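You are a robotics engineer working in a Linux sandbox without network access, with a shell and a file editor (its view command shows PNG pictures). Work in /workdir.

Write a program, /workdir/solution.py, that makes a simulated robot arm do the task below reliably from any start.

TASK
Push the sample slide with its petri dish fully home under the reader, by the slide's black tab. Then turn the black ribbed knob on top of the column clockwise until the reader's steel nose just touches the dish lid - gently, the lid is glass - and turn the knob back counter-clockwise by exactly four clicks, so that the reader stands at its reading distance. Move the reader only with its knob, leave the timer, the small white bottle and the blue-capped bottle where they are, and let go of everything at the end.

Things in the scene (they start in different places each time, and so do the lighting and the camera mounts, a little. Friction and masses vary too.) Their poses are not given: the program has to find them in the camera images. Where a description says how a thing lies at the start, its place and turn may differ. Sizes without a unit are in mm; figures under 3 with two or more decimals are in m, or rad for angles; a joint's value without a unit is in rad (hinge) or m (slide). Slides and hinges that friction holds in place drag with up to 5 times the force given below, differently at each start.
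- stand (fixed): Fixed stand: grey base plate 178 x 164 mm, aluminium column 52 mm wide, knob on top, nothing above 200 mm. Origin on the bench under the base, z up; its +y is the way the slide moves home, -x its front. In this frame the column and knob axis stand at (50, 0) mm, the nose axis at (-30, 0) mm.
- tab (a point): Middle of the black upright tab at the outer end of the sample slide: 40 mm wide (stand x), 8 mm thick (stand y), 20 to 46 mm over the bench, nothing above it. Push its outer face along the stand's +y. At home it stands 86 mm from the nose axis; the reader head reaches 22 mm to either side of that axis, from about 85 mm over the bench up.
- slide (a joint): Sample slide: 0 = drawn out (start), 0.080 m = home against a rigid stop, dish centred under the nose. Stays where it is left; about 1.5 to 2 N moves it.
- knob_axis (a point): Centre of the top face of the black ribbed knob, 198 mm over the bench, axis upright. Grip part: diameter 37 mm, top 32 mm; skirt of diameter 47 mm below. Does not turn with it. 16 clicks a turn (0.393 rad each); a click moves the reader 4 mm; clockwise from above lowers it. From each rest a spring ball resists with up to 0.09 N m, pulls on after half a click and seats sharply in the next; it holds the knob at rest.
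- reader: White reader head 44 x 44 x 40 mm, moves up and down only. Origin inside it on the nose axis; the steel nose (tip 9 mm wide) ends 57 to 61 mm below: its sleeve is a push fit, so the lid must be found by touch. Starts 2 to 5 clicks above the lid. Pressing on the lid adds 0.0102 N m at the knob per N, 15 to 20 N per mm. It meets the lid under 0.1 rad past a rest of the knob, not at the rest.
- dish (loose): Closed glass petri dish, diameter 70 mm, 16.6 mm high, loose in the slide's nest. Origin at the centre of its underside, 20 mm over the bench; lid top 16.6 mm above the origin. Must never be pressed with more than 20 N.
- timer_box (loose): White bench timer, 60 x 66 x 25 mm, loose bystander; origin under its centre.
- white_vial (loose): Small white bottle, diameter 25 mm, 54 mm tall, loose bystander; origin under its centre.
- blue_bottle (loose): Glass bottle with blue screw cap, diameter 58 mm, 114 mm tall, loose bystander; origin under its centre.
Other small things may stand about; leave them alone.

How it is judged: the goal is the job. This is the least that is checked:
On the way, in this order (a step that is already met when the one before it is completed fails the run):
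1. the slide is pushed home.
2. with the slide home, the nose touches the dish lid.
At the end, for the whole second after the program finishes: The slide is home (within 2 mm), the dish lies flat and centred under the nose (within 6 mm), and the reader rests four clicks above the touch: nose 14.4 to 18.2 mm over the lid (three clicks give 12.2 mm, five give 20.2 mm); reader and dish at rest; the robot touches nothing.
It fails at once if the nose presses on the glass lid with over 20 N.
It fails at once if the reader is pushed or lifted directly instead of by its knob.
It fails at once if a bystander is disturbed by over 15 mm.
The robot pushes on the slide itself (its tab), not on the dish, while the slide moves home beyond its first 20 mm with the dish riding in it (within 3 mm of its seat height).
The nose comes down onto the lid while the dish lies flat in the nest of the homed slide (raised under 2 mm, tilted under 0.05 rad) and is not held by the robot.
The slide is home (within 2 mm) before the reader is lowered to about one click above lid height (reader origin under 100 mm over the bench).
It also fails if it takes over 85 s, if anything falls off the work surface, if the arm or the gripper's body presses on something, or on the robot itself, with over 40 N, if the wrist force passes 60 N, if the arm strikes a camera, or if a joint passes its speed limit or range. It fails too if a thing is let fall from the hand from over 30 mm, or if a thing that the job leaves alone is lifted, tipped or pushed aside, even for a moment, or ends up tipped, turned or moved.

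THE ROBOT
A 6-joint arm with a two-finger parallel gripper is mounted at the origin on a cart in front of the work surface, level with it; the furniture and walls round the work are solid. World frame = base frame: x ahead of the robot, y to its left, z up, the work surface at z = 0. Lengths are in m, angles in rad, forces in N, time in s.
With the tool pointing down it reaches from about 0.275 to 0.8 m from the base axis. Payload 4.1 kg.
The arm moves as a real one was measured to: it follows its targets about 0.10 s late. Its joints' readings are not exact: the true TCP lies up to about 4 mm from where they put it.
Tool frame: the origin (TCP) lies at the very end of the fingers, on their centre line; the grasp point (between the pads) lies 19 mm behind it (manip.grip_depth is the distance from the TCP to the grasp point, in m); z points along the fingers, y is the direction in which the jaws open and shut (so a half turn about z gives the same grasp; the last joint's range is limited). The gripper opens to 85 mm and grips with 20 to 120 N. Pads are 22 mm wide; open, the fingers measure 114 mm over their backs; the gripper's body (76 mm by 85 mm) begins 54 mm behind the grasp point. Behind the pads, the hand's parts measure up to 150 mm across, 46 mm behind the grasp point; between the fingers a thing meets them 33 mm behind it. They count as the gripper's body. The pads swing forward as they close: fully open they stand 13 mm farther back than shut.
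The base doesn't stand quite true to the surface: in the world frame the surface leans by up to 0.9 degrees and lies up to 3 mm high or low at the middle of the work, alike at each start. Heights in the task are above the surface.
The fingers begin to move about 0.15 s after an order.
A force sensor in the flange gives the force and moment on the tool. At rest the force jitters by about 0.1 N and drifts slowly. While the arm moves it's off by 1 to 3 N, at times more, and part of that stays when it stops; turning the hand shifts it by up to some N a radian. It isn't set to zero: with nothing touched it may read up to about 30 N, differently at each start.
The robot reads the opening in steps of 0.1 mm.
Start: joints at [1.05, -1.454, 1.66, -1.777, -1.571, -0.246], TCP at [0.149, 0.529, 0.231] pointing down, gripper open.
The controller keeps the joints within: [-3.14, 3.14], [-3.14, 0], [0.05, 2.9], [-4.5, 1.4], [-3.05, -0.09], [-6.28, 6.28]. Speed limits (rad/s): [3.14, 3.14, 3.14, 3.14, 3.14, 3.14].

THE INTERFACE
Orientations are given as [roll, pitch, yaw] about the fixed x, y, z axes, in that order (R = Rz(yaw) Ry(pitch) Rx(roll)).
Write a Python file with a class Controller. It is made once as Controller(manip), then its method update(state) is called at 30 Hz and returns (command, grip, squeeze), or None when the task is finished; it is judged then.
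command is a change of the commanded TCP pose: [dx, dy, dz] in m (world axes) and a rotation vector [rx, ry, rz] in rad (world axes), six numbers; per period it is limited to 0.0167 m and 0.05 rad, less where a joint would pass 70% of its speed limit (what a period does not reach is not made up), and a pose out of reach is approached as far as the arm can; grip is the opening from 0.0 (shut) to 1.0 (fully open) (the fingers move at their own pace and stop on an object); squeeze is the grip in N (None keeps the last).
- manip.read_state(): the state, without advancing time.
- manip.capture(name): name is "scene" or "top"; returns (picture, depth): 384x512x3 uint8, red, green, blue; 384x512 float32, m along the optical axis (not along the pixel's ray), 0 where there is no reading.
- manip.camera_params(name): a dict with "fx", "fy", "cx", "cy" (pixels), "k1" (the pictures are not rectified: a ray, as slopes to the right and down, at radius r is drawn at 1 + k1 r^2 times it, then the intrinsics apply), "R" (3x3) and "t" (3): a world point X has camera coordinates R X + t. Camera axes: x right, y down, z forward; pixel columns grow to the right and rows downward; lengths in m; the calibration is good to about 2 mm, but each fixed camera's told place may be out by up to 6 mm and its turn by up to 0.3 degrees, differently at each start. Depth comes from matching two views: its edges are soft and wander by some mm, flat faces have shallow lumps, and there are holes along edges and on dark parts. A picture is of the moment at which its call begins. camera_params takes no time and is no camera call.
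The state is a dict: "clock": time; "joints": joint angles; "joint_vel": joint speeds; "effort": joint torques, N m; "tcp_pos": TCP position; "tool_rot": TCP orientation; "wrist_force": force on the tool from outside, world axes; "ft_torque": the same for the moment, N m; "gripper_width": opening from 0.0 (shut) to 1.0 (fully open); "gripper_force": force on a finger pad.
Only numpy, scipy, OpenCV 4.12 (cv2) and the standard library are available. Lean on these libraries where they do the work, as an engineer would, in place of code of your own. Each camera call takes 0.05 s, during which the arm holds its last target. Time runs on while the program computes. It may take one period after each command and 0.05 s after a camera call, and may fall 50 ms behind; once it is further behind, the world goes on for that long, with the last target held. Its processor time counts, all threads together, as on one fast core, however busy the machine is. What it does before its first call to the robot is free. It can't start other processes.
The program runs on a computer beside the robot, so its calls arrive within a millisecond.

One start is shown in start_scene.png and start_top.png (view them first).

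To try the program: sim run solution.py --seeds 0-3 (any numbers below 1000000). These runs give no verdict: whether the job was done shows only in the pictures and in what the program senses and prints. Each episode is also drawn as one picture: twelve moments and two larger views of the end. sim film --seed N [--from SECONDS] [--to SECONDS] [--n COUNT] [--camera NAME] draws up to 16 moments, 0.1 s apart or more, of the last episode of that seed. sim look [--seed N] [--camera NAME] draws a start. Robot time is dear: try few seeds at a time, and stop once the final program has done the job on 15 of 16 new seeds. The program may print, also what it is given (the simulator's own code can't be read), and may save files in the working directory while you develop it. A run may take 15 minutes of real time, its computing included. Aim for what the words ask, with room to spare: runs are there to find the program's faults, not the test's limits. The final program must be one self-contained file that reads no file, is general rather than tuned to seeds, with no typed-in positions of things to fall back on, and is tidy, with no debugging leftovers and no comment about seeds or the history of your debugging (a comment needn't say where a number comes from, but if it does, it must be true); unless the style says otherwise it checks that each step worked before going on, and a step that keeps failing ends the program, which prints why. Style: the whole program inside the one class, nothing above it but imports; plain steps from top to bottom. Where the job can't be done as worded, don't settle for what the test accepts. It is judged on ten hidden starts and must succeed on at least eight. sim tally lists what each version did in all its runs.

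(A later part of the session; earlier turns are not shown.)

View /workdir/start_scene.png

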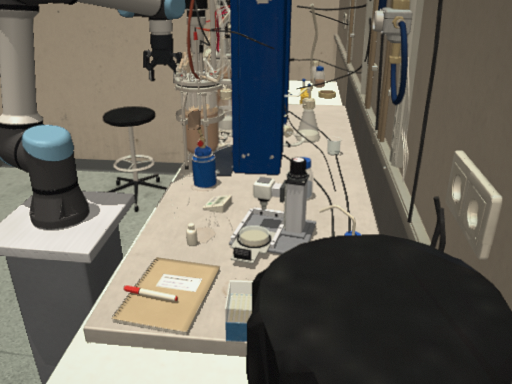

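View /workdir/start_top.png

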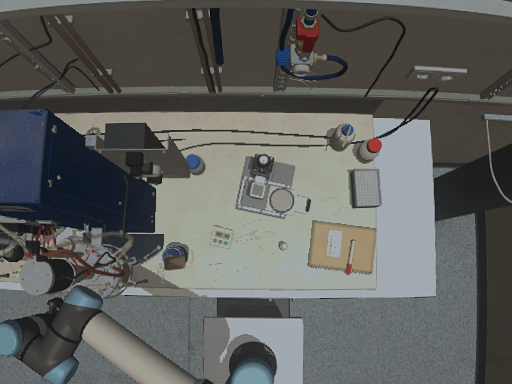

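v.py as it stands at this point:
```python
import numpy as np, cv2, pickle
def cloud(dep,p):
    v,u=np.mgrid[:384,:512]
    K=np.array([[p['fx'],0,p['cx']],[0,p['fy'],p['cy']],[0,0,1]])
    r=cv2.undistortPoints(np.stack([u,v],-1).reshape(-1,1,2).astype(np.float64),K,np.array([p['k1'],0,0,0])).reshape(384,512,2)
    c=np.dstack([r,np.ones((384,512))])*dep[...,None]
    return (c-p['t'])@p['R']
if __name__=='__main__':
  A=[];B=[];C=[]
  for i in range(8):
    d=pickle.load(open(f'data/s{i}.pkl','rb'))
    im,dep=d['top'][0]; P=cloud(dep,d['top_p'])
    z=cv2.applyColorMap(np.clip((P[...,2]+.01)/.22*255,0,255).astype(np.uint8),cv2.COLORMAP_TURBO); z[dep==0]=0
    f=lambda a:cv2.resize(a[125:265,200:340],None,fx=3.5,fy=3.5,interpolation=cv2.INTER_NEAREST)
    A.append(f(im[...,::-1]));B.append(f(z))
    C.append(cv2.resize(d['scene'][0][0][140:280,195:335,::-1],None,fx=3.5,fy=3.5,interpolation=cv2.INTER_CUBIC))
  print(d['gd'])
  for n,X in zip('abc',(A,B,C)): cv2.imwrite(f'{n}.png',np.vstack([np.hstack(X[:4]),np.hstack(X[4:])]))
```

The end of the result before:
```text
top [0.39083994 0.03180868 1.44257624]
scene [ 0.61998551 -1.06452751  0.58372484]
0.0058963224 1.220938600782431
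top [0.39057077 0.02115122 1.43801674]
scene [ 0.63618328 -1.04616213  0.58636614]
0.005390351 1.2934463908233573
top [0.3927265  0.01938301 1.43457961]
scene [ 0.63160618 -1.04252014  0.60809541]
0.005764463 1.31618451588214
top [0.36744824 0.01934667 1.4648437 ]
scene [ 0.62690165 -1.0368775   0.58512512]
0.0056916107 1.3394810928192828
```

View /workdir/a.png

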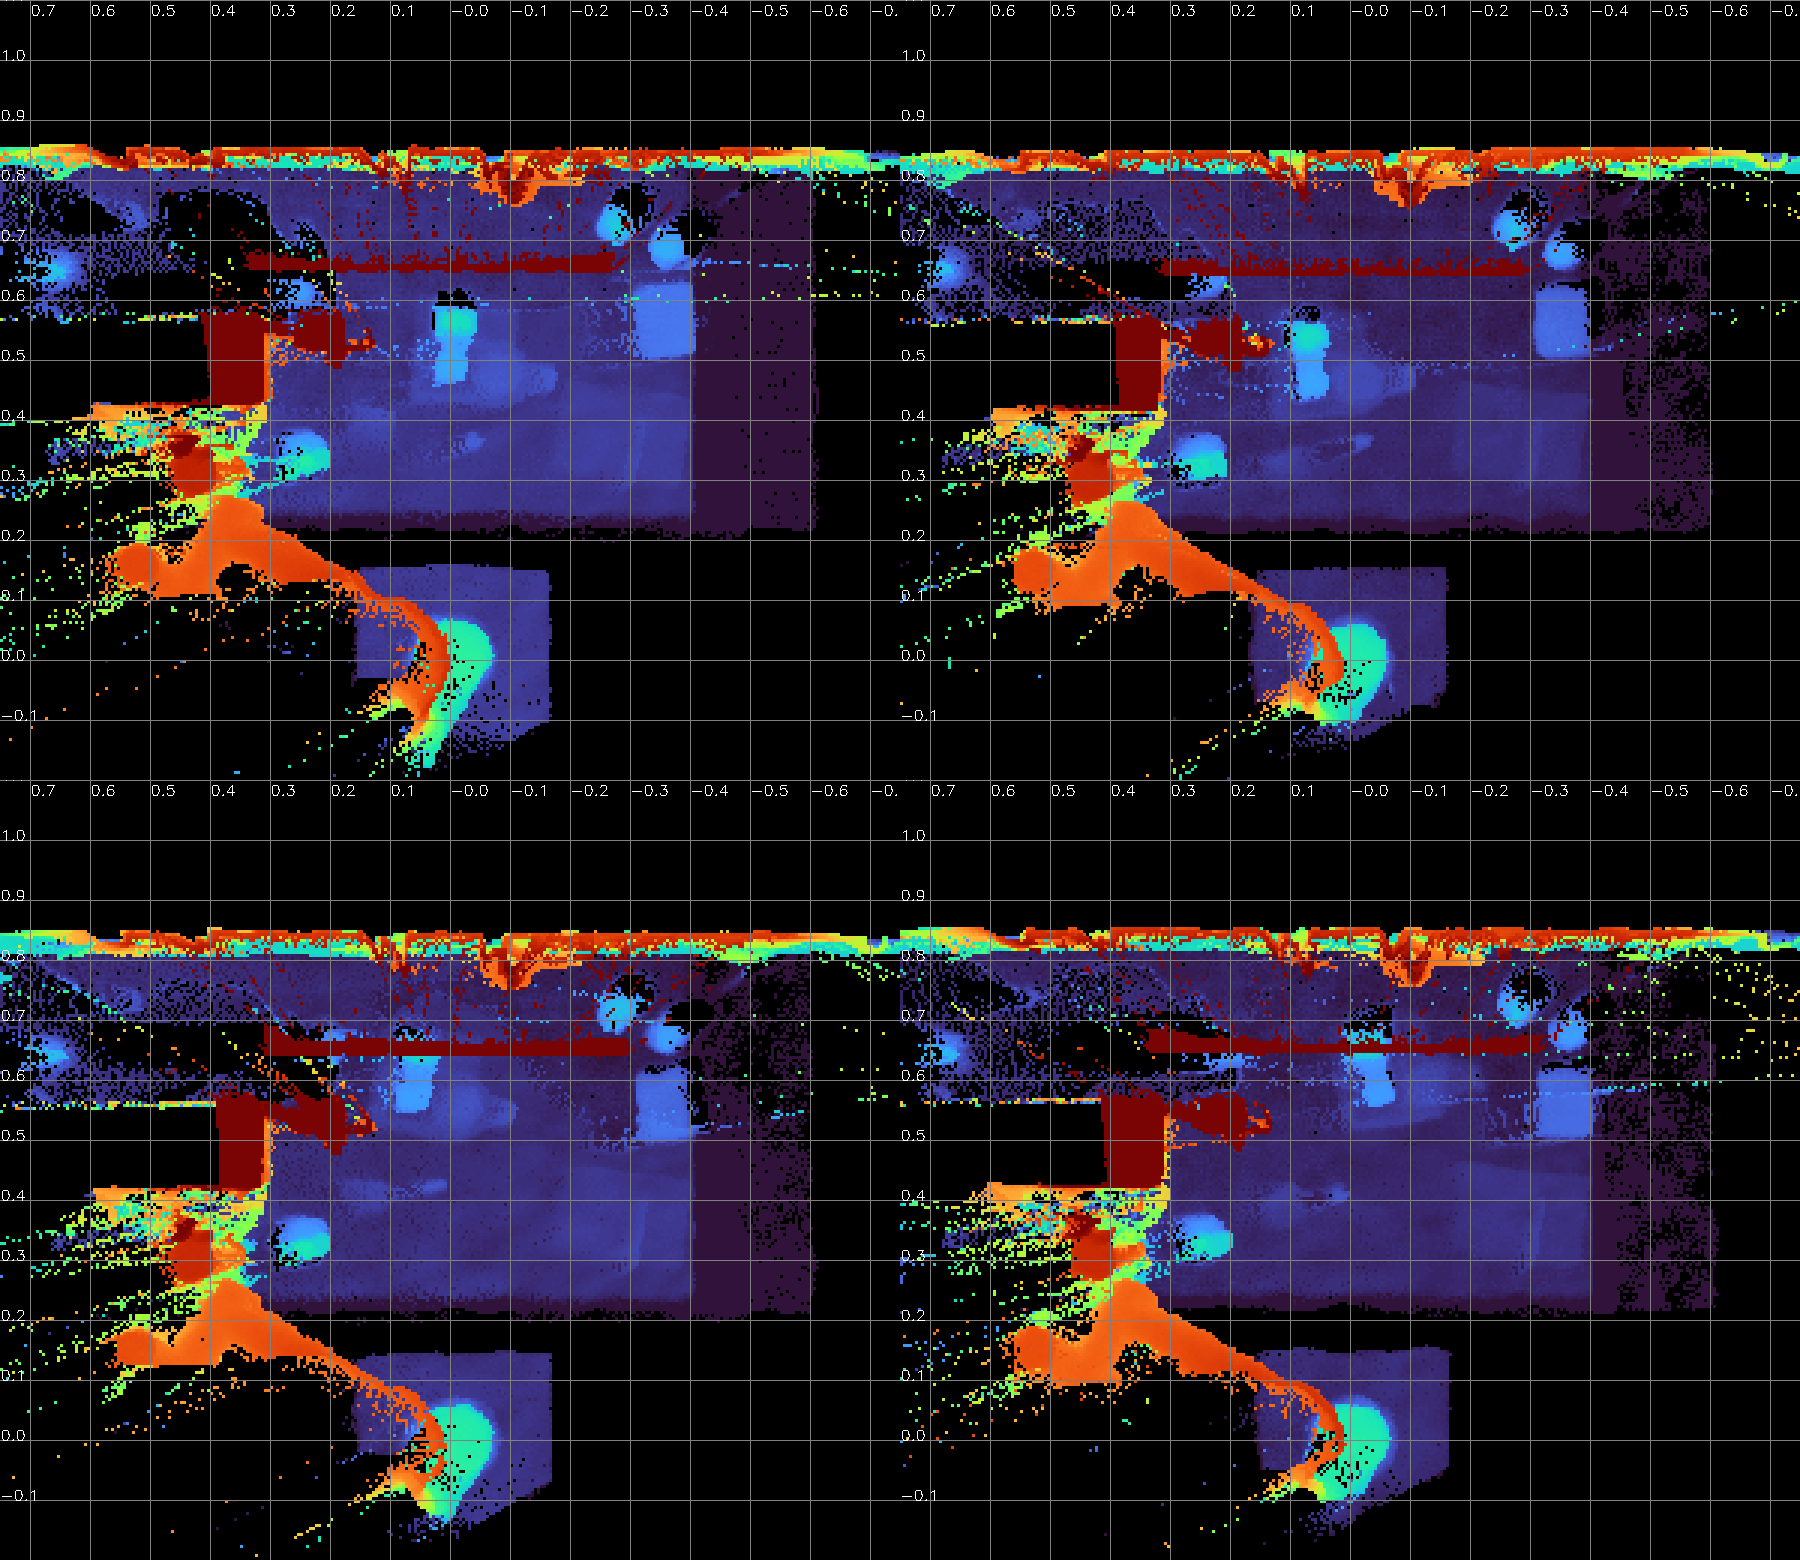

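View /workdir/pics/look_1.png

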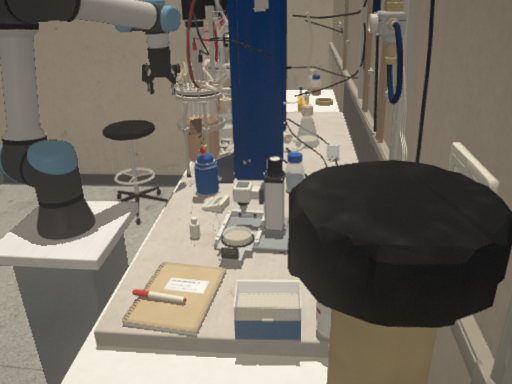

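```bash
cd /workdir; cat > p.py <<'E'
from v import *
from scipy.spatial import cKDTree
def ortho(g,p,X,Y,z):
    c=np.stack([X,Y,np.full_like(X,z)],-1)@p['R'].T+p['t']
    s=c[...,:2]/c[...,2:]; s=s*(1+p['k1']*(s**2).sum(-1,keepdims=True))
    return cv2.remap(g,(s[...,0]*p['fx']+p['cx']).astype('f4'),(s[...,1]*p['fy']+p['cy']).astype('f4'),cv2.INTER_LINEAR)
O=[];pts=[]
for i in range(8):
    d=pickle.load(open(f'data/s{i}.pkl','rb')); p=d['top_p']
    dep=np.median([f[1] for f in d['top']],0); P=cloud(dep,p)
    g=np.mean([f[0] for f in d['top']],0).max(-1).astype('f4')
    m=(P[...,0]>.3)&(P[...,0]<.78)&(abs(P[...,1])<.3)&(abs(P[...,2])<.025)
    Q=P[m];A=np.c_[Q[:,0]-.55,Q[:,1],np.ones(len(Q))];k=np.ones(len(Q),bool)
    for _ in range(6):
        c=np.linalg.lstsq(A[k],Q[k,2],rcond=None)[0];k=abs(A@c-Q[:,2])<.005
    X,Y=np.mgrid[.3:.8:.001,-.35:.35:.001]
    o=ortho(g,p,X,Y,.198); r=np.hypot(*np.mgrid[-22:23,-22:23])
    s=cv2.matchTemplate(o,(r<12).astype('f4'),cv2.TM_CCOEFF_NORMED); j=np.unravel_index(s.argmax(),s.shape); K=np.array([X[22:,22:][j],Y[22:,22:][j]]); s1=s.max(); s[max(0,j[0]-20):j[0]+20,j[1]-20:j[1]+20]=0; s2=s.max()
    o=ortho(g,p,X,Y,.025); r=np.hypot(*np.mgrid[-42:43,-42:43]); b=[]
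    for R in (35,36,37,38,39):
        s=cv2.matchTemplate(o,-(abs(r-R)<2.5).astype('f4'),cv2.TM_CCOEFF_NORMED); j=np.unravel_index(s.argmax(),s.shape); b.append((s.max(),R,X[42:,42:][j],Y[42:,42:][j]))
    b=max(b);D=np.array(b[2:]); yaw=np.arctan2(*(K-D)[::-1])-np.pi/4
    print(i,c.round(4),K.round(3),s1,s2,np.round(b,3),np.linalg.norm(K-D).round(4),yaw.round(3))
    a,bb=np.mgrid[-.11:.11:.0005,-.2:.08:.0005]; a=a-.05
    X=K[0]+np.cos(yaw)*a-np.sin(yaw)*bb;Y=K[1]+np.sin(yaw)*a+np.cos(yaw)*bb
    o=ortho(d['top'][0][0][...,::-1].copy(),p,X,Y,.04); cv2.rectangle(o,(60,120),(76,200),(0,0,255),1);O.append(o)
    for n in('top','scene'):
        dep=np.median([f[1] for f in d[n]],0); P=cloud(dep,d[n+'_p']); e=cv2.morphologyEx(dep.astype('f4'),cv2.MORPH_GRADIENT,np.ones((3,3)))<.04
        pts.append(P[(dep>0)&e])
cv2.imwrite('a.png',np.vstack([np.hstack(O[:4]),np.hstack(O[4:])]))
P=np.vstack(pts); P=P[(P[:,2]>.03)&(abs(P[:,1])<.6)&(P[:,0]>0)]
ims=[]
for sel,ax in (((P[:,0]>.3)&(P[:,0]<.74),1),((abs(P[:,1])<.28),0),((P[:,1]>.28),0)):
    Q=P[sel];im=np.zeros((600,600,3),'u1');im[::50]=60;im[:,::50]=60
    u=((Q[:,ax]+(.6 if ax else 0))*500).astype(int);v=((1.2-Q[:,2])*500).astype(int);k=(u>=0)&(u<600)&(v>=0)&(v<600);im[v[k],u[k]]=255;ims.append(im)
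cv2.imwrite('b.png',np.hstack(ims))
E
python3 p.py
```

View /workdir/a.png

View /workdir/b.png

```text
0 [-0.0107  0.0059  0.0058] [ 0.566 -0.006] 0.7634558 0.6389749 [ 0.799 38.     0.478 -0.078] 0.1137 -0.1
1 [-0.0116  0.0095 -0.0052] [0.534 0.072] 0.73430365 0.69911647 [ 8.23e-01  3.80e+01  4.59e-01 -1.10e-02] 0.1119 0.051
2 [-0.0068  0.0086 -0.0006] [0.594 0.073] 0.6946591 0.64241165 [ 0.706 39.     0.531 -0.112] 0.1954 0.457
3 [-0.0112  0.0008 -0.003 ] [ 0.65  -0.057] 0.8174694 0.6595045 [ 0.779 38.     0.555 -0.12 ] 0.114 -0.2
4 [-0.0127  0.0065 -0.006 ] [0.646 0.053] 0.79744875 0.65174305 [ 7.70e-01  3.70e+01  5.55e-01 -1.20e-02] 0.1118 -0.165
5 [-0.0114  0.0051 -0.0073] [0.587 0.265] 0.6908796 0.6509987 [ 0.727 37.     0.59  -0.123] 0.388 0.793
6 [-0.0072  0.0028 -0.0016] [0.582 0.277] 0.6948102 0.6907819 [ 0.754 37.     0.488 -0.049] 0.3393 0.505
7 [-0.0067  0.0089 -0.0057] [0.596 0.052] 0.68866926 0.6519625 [ 7.65e-01  3.70e+01  5.18e-01 -2.80e-02] 0.1117 0.013
```

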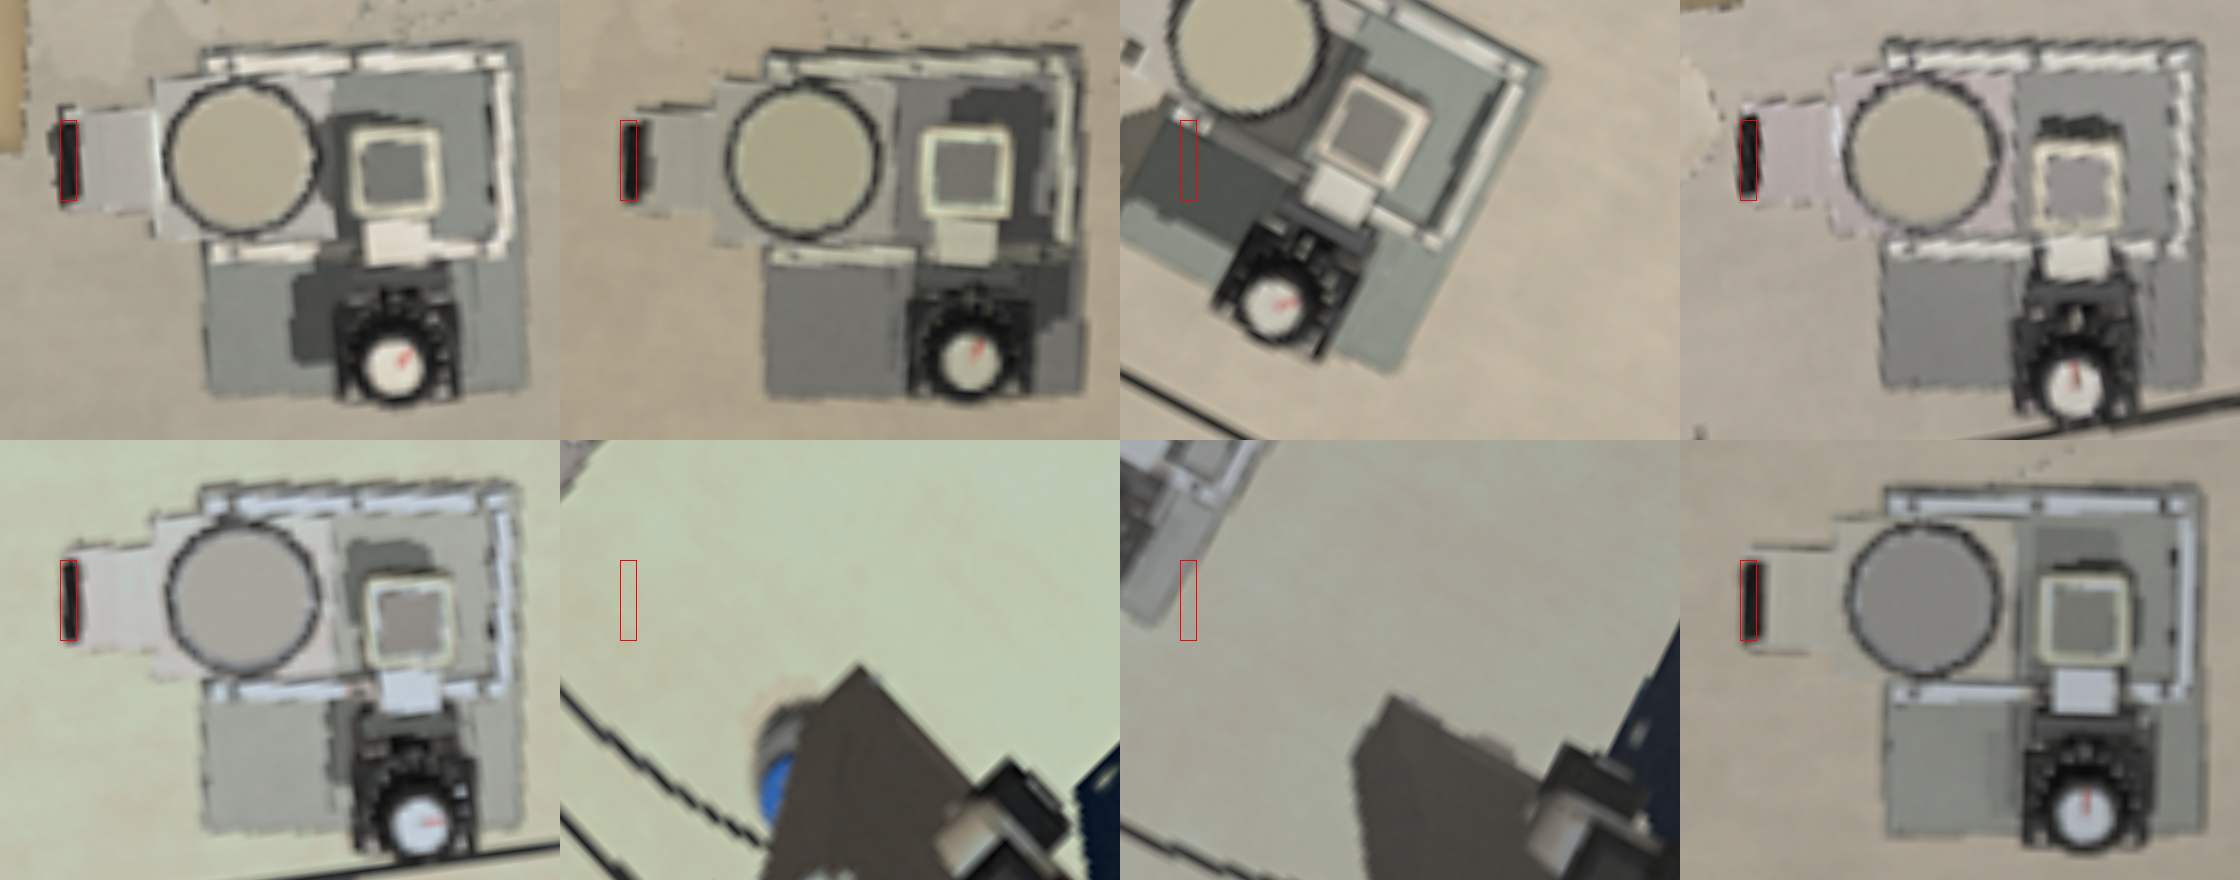

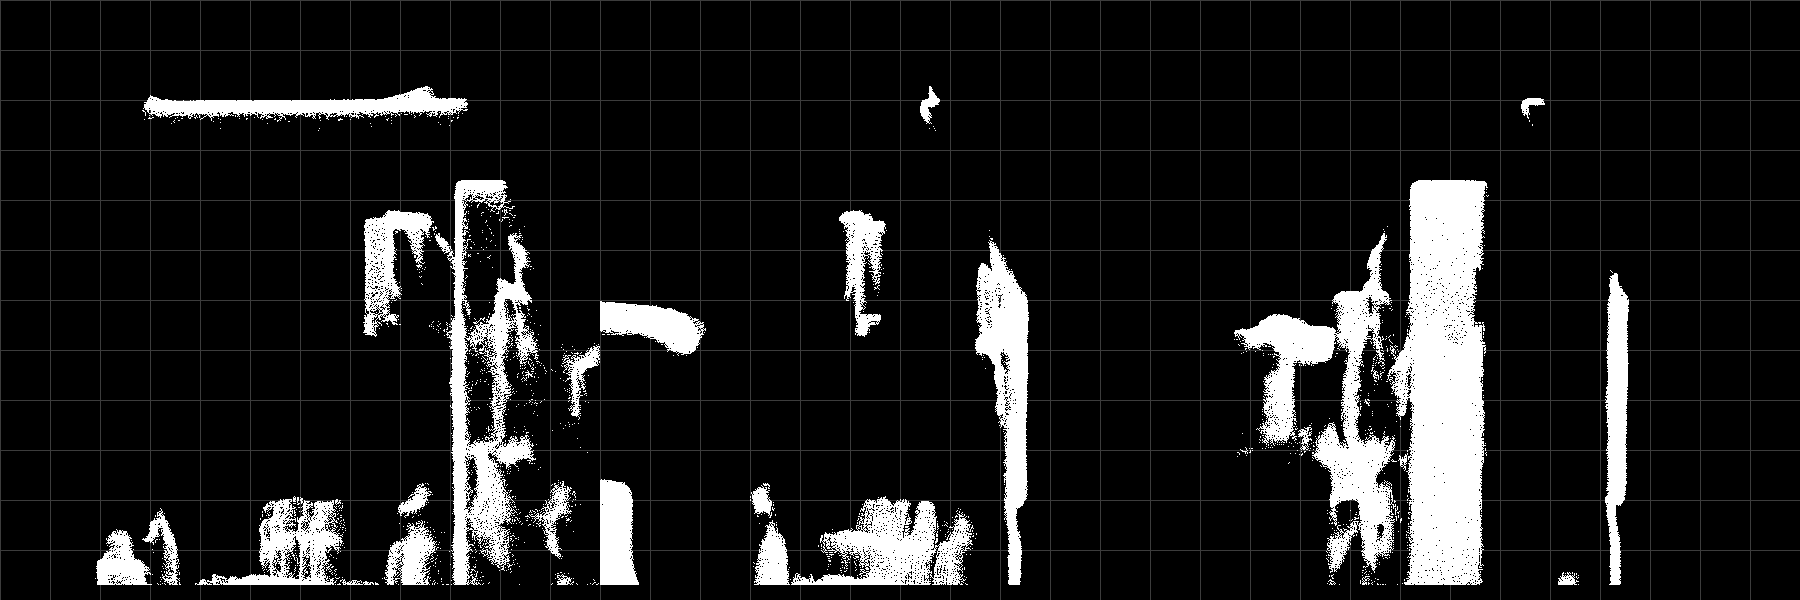

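```bash
cd /workdir; cat > proto.py <<'E'
import cv2
import numpy as np
from scipy.spatial.transform import Rotation


class Controller:
    DT = 1 / 30
    CLICK = 2 * np.pi / 16
    KNOB_TOP = 0.198
    STROKE = 0.085

    def __init__(self, manip):
        self.manip = manip
        self.state = manip.read_state()
        self.pos = np.array(self.state["tcp_pos"])
        self.rot = Rotation.from_euler("xyz", self.state["tool_rot"])
        self.yaw = self.state["tool_rot"][2]
        self.lean = Rotation.identity()
        self.opening = self.STROKE
        self.squeeze = 20.0
        self.steps = self.job()
        self.log=[]; self.tag=0

    def update(self, state):
        self.state = s = state
        self.log.append(np.r_[s['clock'],self.tag,self.pos,self.yaw,s['tcp_pos'],s['tool_rot'][2],s['wrist_force'],s['ft_torque'],s['gripper_width'],s['gripper_force'],s['effort'][5],s['joints'][5]])
        try:
            return next(self.steps)
        except (StopIteration,RuntimeError) as e:
            print(repr(e)); n='data/log_%d_%d.npy'%tuple(self.knob*1000); np.save(n,self.log); print(n)

    def job(self):
        self.find_stand()
        print(self.knob,self.heading)
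        yield from self.swing_in()
        yield from self.push()
        yield from self.centre()
        yield from self.turn()

    def find_stand(self):
        cam = self.manip.camera_params("top")
        frames = [self.manip.capture("top") for _ in range(3)]
        grey = np.mean([f[0] for f in frames], axis=0).max(axis=2).astype(np.float32)
        depth = np.median([f[1] for f in frames], axis=0)
        rows, cols = np.nonzero(depth)
        K = np.array([[cam["fx"], 0, cam["cx"]], [0, cam["fy"], cam["cy"]], [0, 0, 1]])
        rays = cv2.undistortPoints(np.c_[cols, rows].astype(float)[:, None], K, np.array([cam["k1"], 0, 0, 0]))[:, 0]
        cloud = (np.c_[rays, np.ones(len(rays))] * depth[rows, cols, None] - cam["t"]) @ cam["R"]
        reach = np.hypot(cloud[:, 0], cloud[:, 1])
        cloud = cloud[(cloud[:, 0] > 0.275) & (reach < 0.8)]
        bench = cloud[(abs(cloud[:, 2]) < 0.025)&(abs(cloud[:,1])<.3)]
        A = np.c_[bench[:, :2], np.ones(len(bench))]
        k = np.ones(len(bench), bool)
        for _ in range(6):
            plane = np.linalg.lstsq(A[k], bench[k, 2], rcond=None)[0]
            k = abs(A @ plane - bench[:, 2]) < 0.005
        self.lean = Rotation.from_rotvec([plane[1], -plane[0], 0])
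        height = cloud[:, 2] - cloud[:, :2] @ plane[:2] - plane[2]
        X, Y = np.mgrid[0.2:0.85:0.001, -0.5:0.5:0.001]
        def match(z, pattern):
            c = np.dstack([X, Y, z + plane[0] * X + plane[1] * Y + plane[2]]) @ cam["R"].T + cam["t"]
            s = c[..., :2] / c[..., 2:]
            s *= 1 + cam["k1"] * (s ** 2).sum(axis=2, keepdims=True)
            px = (s * [cam["fx"], cam["fy"]] + [cam["cx"], cam["cy"]]).astype(np.float32)
            plan = cv2.remap(grey, px, None, cv2.INTER_LINEAR)
            return np.pad(cv2.matchTemplate(plan, pattern.astype(np.float32), cv2.TM_CCOEFF_NORMED), len(pattern) // 2)
        high = cloud[abs(height - self.KNOB_TOP) < 0.015]
        cnt = np.histogram2d(high[:, 0], high[:, 1], X.shape, [[.2, .85], [-.5, .5]])[0]
        cnt = cv2.boxFilter(cnt, -1, (25, 25), normalize=False)
        s = match(self.KNOB_TOP, np.hypot(*np.mgrid[-20:21, -20:21]) < 12) * (cnt > 20)
        self.knob = np.array([X.flat[s.argmax()], Y.flat[s.argmax()]]); print(s.max())
        s = match(0.025, abs(np.hypot(*np.mgrid[-42:43, -42:43]) - 37.5) > 2.5)
        s *= abs(np.hypot(X - self.knob[0], Y - self.knob[1]) - 0.113) < 0.008
        nest = np.array([X.flat[s.argmax()], Y.flat[s.argmax()]]); print(s.max())
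        self.heading = np.arctan2(*(self.knob - nest)[::-1]) - np.pi / 4

    def at(self, x, y, z):
        c, s = np.cos(self.heading), np.sin(self.heading)
        x -= .05
        return np.array([self.knob[0] + c * x - s * y, self.knob[1] + s * x + c * y, z])

    def step(self, pos=None, yaw=None):
        pos = self.pos if pos is None else np.array(pos)
        yaw = self.yaw if yaw is None else yaw
        rot = self.lean * Rotation.from_euler("xyz", [np.pi, 0, yaw])
        command = np.r_[pos - self.pos, (rot * self.rot.inv()).as_rotvec()]
        self.pos, self.yaw, self.rot = pos, yaw, rot
        return command, self.opening / self.STROKE, self.squeeze

    def move(self, pos=None, yaw=None, speed=0.25, spin=0.8):
        p0, y0 = self.pos, self.yaw
        dp = np.zeros(3) if pos is None else pos - p0
        dy = 0 if yaw is None else yaw - y0
        n = int(max(np.linalg.norm(dp) / speed, abs(dy) / spin, 0.4) / self.DT) + 1
        for u in np.arange(1, n + 1) / n:
            u = u * u * (3 - 2 * u)
            yield self.step(p0 + u * dp, y0 + u * dy)

    def hold(self, t):
        w = []
        for _ in range(round(t / self.DT)):
            yield self.step()
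            w.append(np.r_[self.state["wrist_force"], self.state["ft_torque"]])
        return np.mean(w[len(w) // 2:], axis=0)

    def swing_in(self):
        self.tag=1
        self.opening = 0
        yaw = self.heading + np.pi / 2
        yield from self.move(np.array([0.10, 0.29, 0.30]))
        a0 = np.arctan2(.29, .10); r = np.hypot(.1, .29)
        for u in np.arange(1, 61) / 60:
            u = u * u * (3 - 2 * u); a = a0 + u * (-0.2 - a0)
            yield self.step([r * np.cos(a), r * np.sin(a), .30])
        yield from self.move(self.at(-.03, -.205, .2), yaw)
        yield from self.move(self.at(-.03, -.205, .032), speed=.15)
        yield from self.hold(.5)
        print('err', self.state['tcp_pos'] - self.pos)

    def push(self):
        self.tag=2
        w0 = yield from self.hold(.3)
        d = np.array([-np.sin(self.heading), np.cos(self.heading), 0])
        p0 = self.pos
        while True:
            tr = (self.pos - p0) @ d
            f = -(self.state['wrist_force'] - w0[:3]) @ d
            if f > 16 or tr > .13: break
            yield self.step(self.pos + d * self.DT * (.03 if tr < .085 else .008))
        yield from self.hold(.3)
        print('push', tr, (self.state['tcp_pos'] - p0) @ d)
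        self.knob = self.knob + d[:2] * ((self.state['tcp_pos'] - p0) @ d - .104)
        yield from self.move(self.pos - .02 * d, speed=.05)
        self.tag=3
        yield from self.move(np.r_[self.pos[:2], .21])
        self.opening = self.STROKE
        yield from self.hold(.5)
        yield from self.move(self.at(.05, 0, .21), speed=.15)
        yield from self.move(self.at(.05, 0, .174), speed=.06)

    def centre(self):
        for k in range(2):
            self.tag=4+k
            w0 = yield from self.hold(.5)
            jaw = self.rot.apply([0, 1, 0]); p0 = self.pos
            self.opening=min(self.opening,.07)
            for i in range(110):
                self.opening = max(self.opening - .015 * self.DT, .025)
                f = (self.state['wrist_force'] - w0[:3]) @ jaw
                yield self.step(self.pos + jaw * np.clip(f * .0003, -.01, .01) * self.DT)
            print('centre', self.pos - p0, self.state['gripper_width'] * 85)
            if k == 0:
                self.opening = .06
                yield from self.hold(.5)
                yield from self.move(yaw=self.yaw + np.pi / 2)

    def turn(self):
        self.tag=6
        self.opening=0
        w0 = yield from self.hold(.6)
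        y0 = self.yaw
        self.tag=7
        while y0 - self.yaw < 2.2 and abs(self.state['ft_torque'][2] - w0[5]) < .2:
            yield self.step(yaw=self.yaw - .12 * self.DT)
        print('turned', (y0 - self.yaw) / self.CLICK)
        y1 = y0 - (np.floor((y0 - self.yaw) / self.CLICK) - 4) * self.CLICK
        self.tag=8
        while self.yaw < y1:
            yield self.step(yaw=self.yaw + .25 * self.DT)
        yield from self.hold(.5)
        self.tag=9
        self.opening = .085
        yield from self.hold(.8)
        yield from self.move(np.r_[self.pos[:2], .21])
E
cat > plot.py <<'E'
import numpy as np,cv2,sys
def panel(x,Y,title,w=900,h=230):
    im=np.full((h,w,3),255,'u1');Y=np.atleast_2d(Y)
    if len(x)<2: return im
    lo,hi=Y.min(),Y.max()+1e-9;x0,x1=x.min(),x.max()
    X=lambda v:(55+(v-x0)/(x1-x0)*(w-65));V=lambda v:(h-20-(v-lo)/(hi-lo)*(h-40))
    def ticks(a,b,n):
        s=10**np.floor(np.log10((b-a)/n));s*=[k for k in(1,2,5,10) if (b-a)/(s*k)<=n*1.3][0];return np.arange(np.ceil(a/s),b/s)*s
    for v in ticks(lo,hi,6): cv2.line(im,(55,int(V(v))),(w,int(V(v))),(220,)*3);cv2.putText(im,'%.3g'%v,(0,int(V(v))),0,.4,(0,0,0))
    for v in ticks(x0,x1,12): cv2.line(im,(int(X(v)),0),(int(X(v)),h-20),(220,)*3);cv2.putText(im,'%.3g'%v,(int(X(v))-8,h-5),0,.4,(0,0,0))
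    for y,c in zip(Y,[(0,0,220),(0,150,0),(220,0,0),(0,0,0)]): cv2.polylines(im,[np.c_[X(x),V(y)].astype('i4')],False,c,1,cv2.LINE_AA)
    cv2.putText(im,title,(60,14),0,.5,(0,0,0));return im
if __name__=='__main__':
  cols=[]
  for f in sys.argv[1:]:
    L=np.load(f);S=lambda *t:L[np.isin(L[:,1],t)];P=[]
    a=S(2);P.append(panel(a[:,0],(a[:,10:13]-a[3,10:13]).T,'push F '+f))
    a=S(4,5,6);P.append(panel(a[:,0],(a[:,10:13]-a[10,10:13]).T,'centre F'));P.append(panel(a[:,0],[a[:,16]*85,a[:,17]],'width, pad force'))
    a=S(7,8);ang=(a[:,19]-a[0,19])/.3927
    P.append(panel(ang,a[:,15]-a[0,15],'Tz vs clicks'));P.append(panel(ang,a[:,18],'effort'));P.append(panel(ang,(a[:,10:13]-a[0,10:13]).T,'F'))
    cols.append(np.vstack(P))
  cv2.imwrite('a.png',np.hstack(cols))
E
sim run proto.py --seeds 0-1; python3 plot.py $(ls -tr data/log*)
```

View /workdir/a.png

```text
seed 0: ran (43.92 s, 0.17 s of it while the program computed)
  peaks (forces smoothed over 0.04 s; joint_speed as a share of its limit): {'wrist_N': 20.93, 'joint_speed': 0.38}
  printed:
    0.8243218
    0.7830987
    [ 0.565 -0.006] -0.10092178466729329
    err [ 2.64003780e-06  1.35163546e-06 -3.04356425e-06]
    push 0.10633333333333336 0.10428288911312793
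    centre [-9.17057280e-04  9.28446953e-05  9.92978285e-06] 36.26135831381733
    centre [9.83616749e-05 9.71092914e-04 4.27645238e-06] 36.26135831381733
    turned 1.9455100243553305
    StopIteration()
    data/log_565_-5.npy
seed 1: ran (42.71 s, 0.16 s of it while the program computed)
  peaks (forces smoothed over 0.04 s; joint_speed as a share of its limit): {'wrist_N': 21.51, 'joint_speed': 0.38}
  printed:
    0.81379485
    0.79883444
    [0.535 0.072] 0.04399674686570265
    err [-2.41010132e-06 -2.41876536e-06 -4.88737489e-06]
    push 0.10013333333333299 0.09807443968461603
    centre [ 5.05125062e-03  2.22661422e-04 -5.53648405e-05] 36.26135831381733
    centre [-2.80597621e-05  6.38158989e-04  6.43904946e-06] 36.26135831381733
    turned 1.904766358923805
    StopIteration()
    data/log_535_66.npy
seed 0 drawn, picture: /workdir/pics/film_10_0.png
seed 1 drawn, picture: /workdir/pics/film_10_1.png
2 run
```

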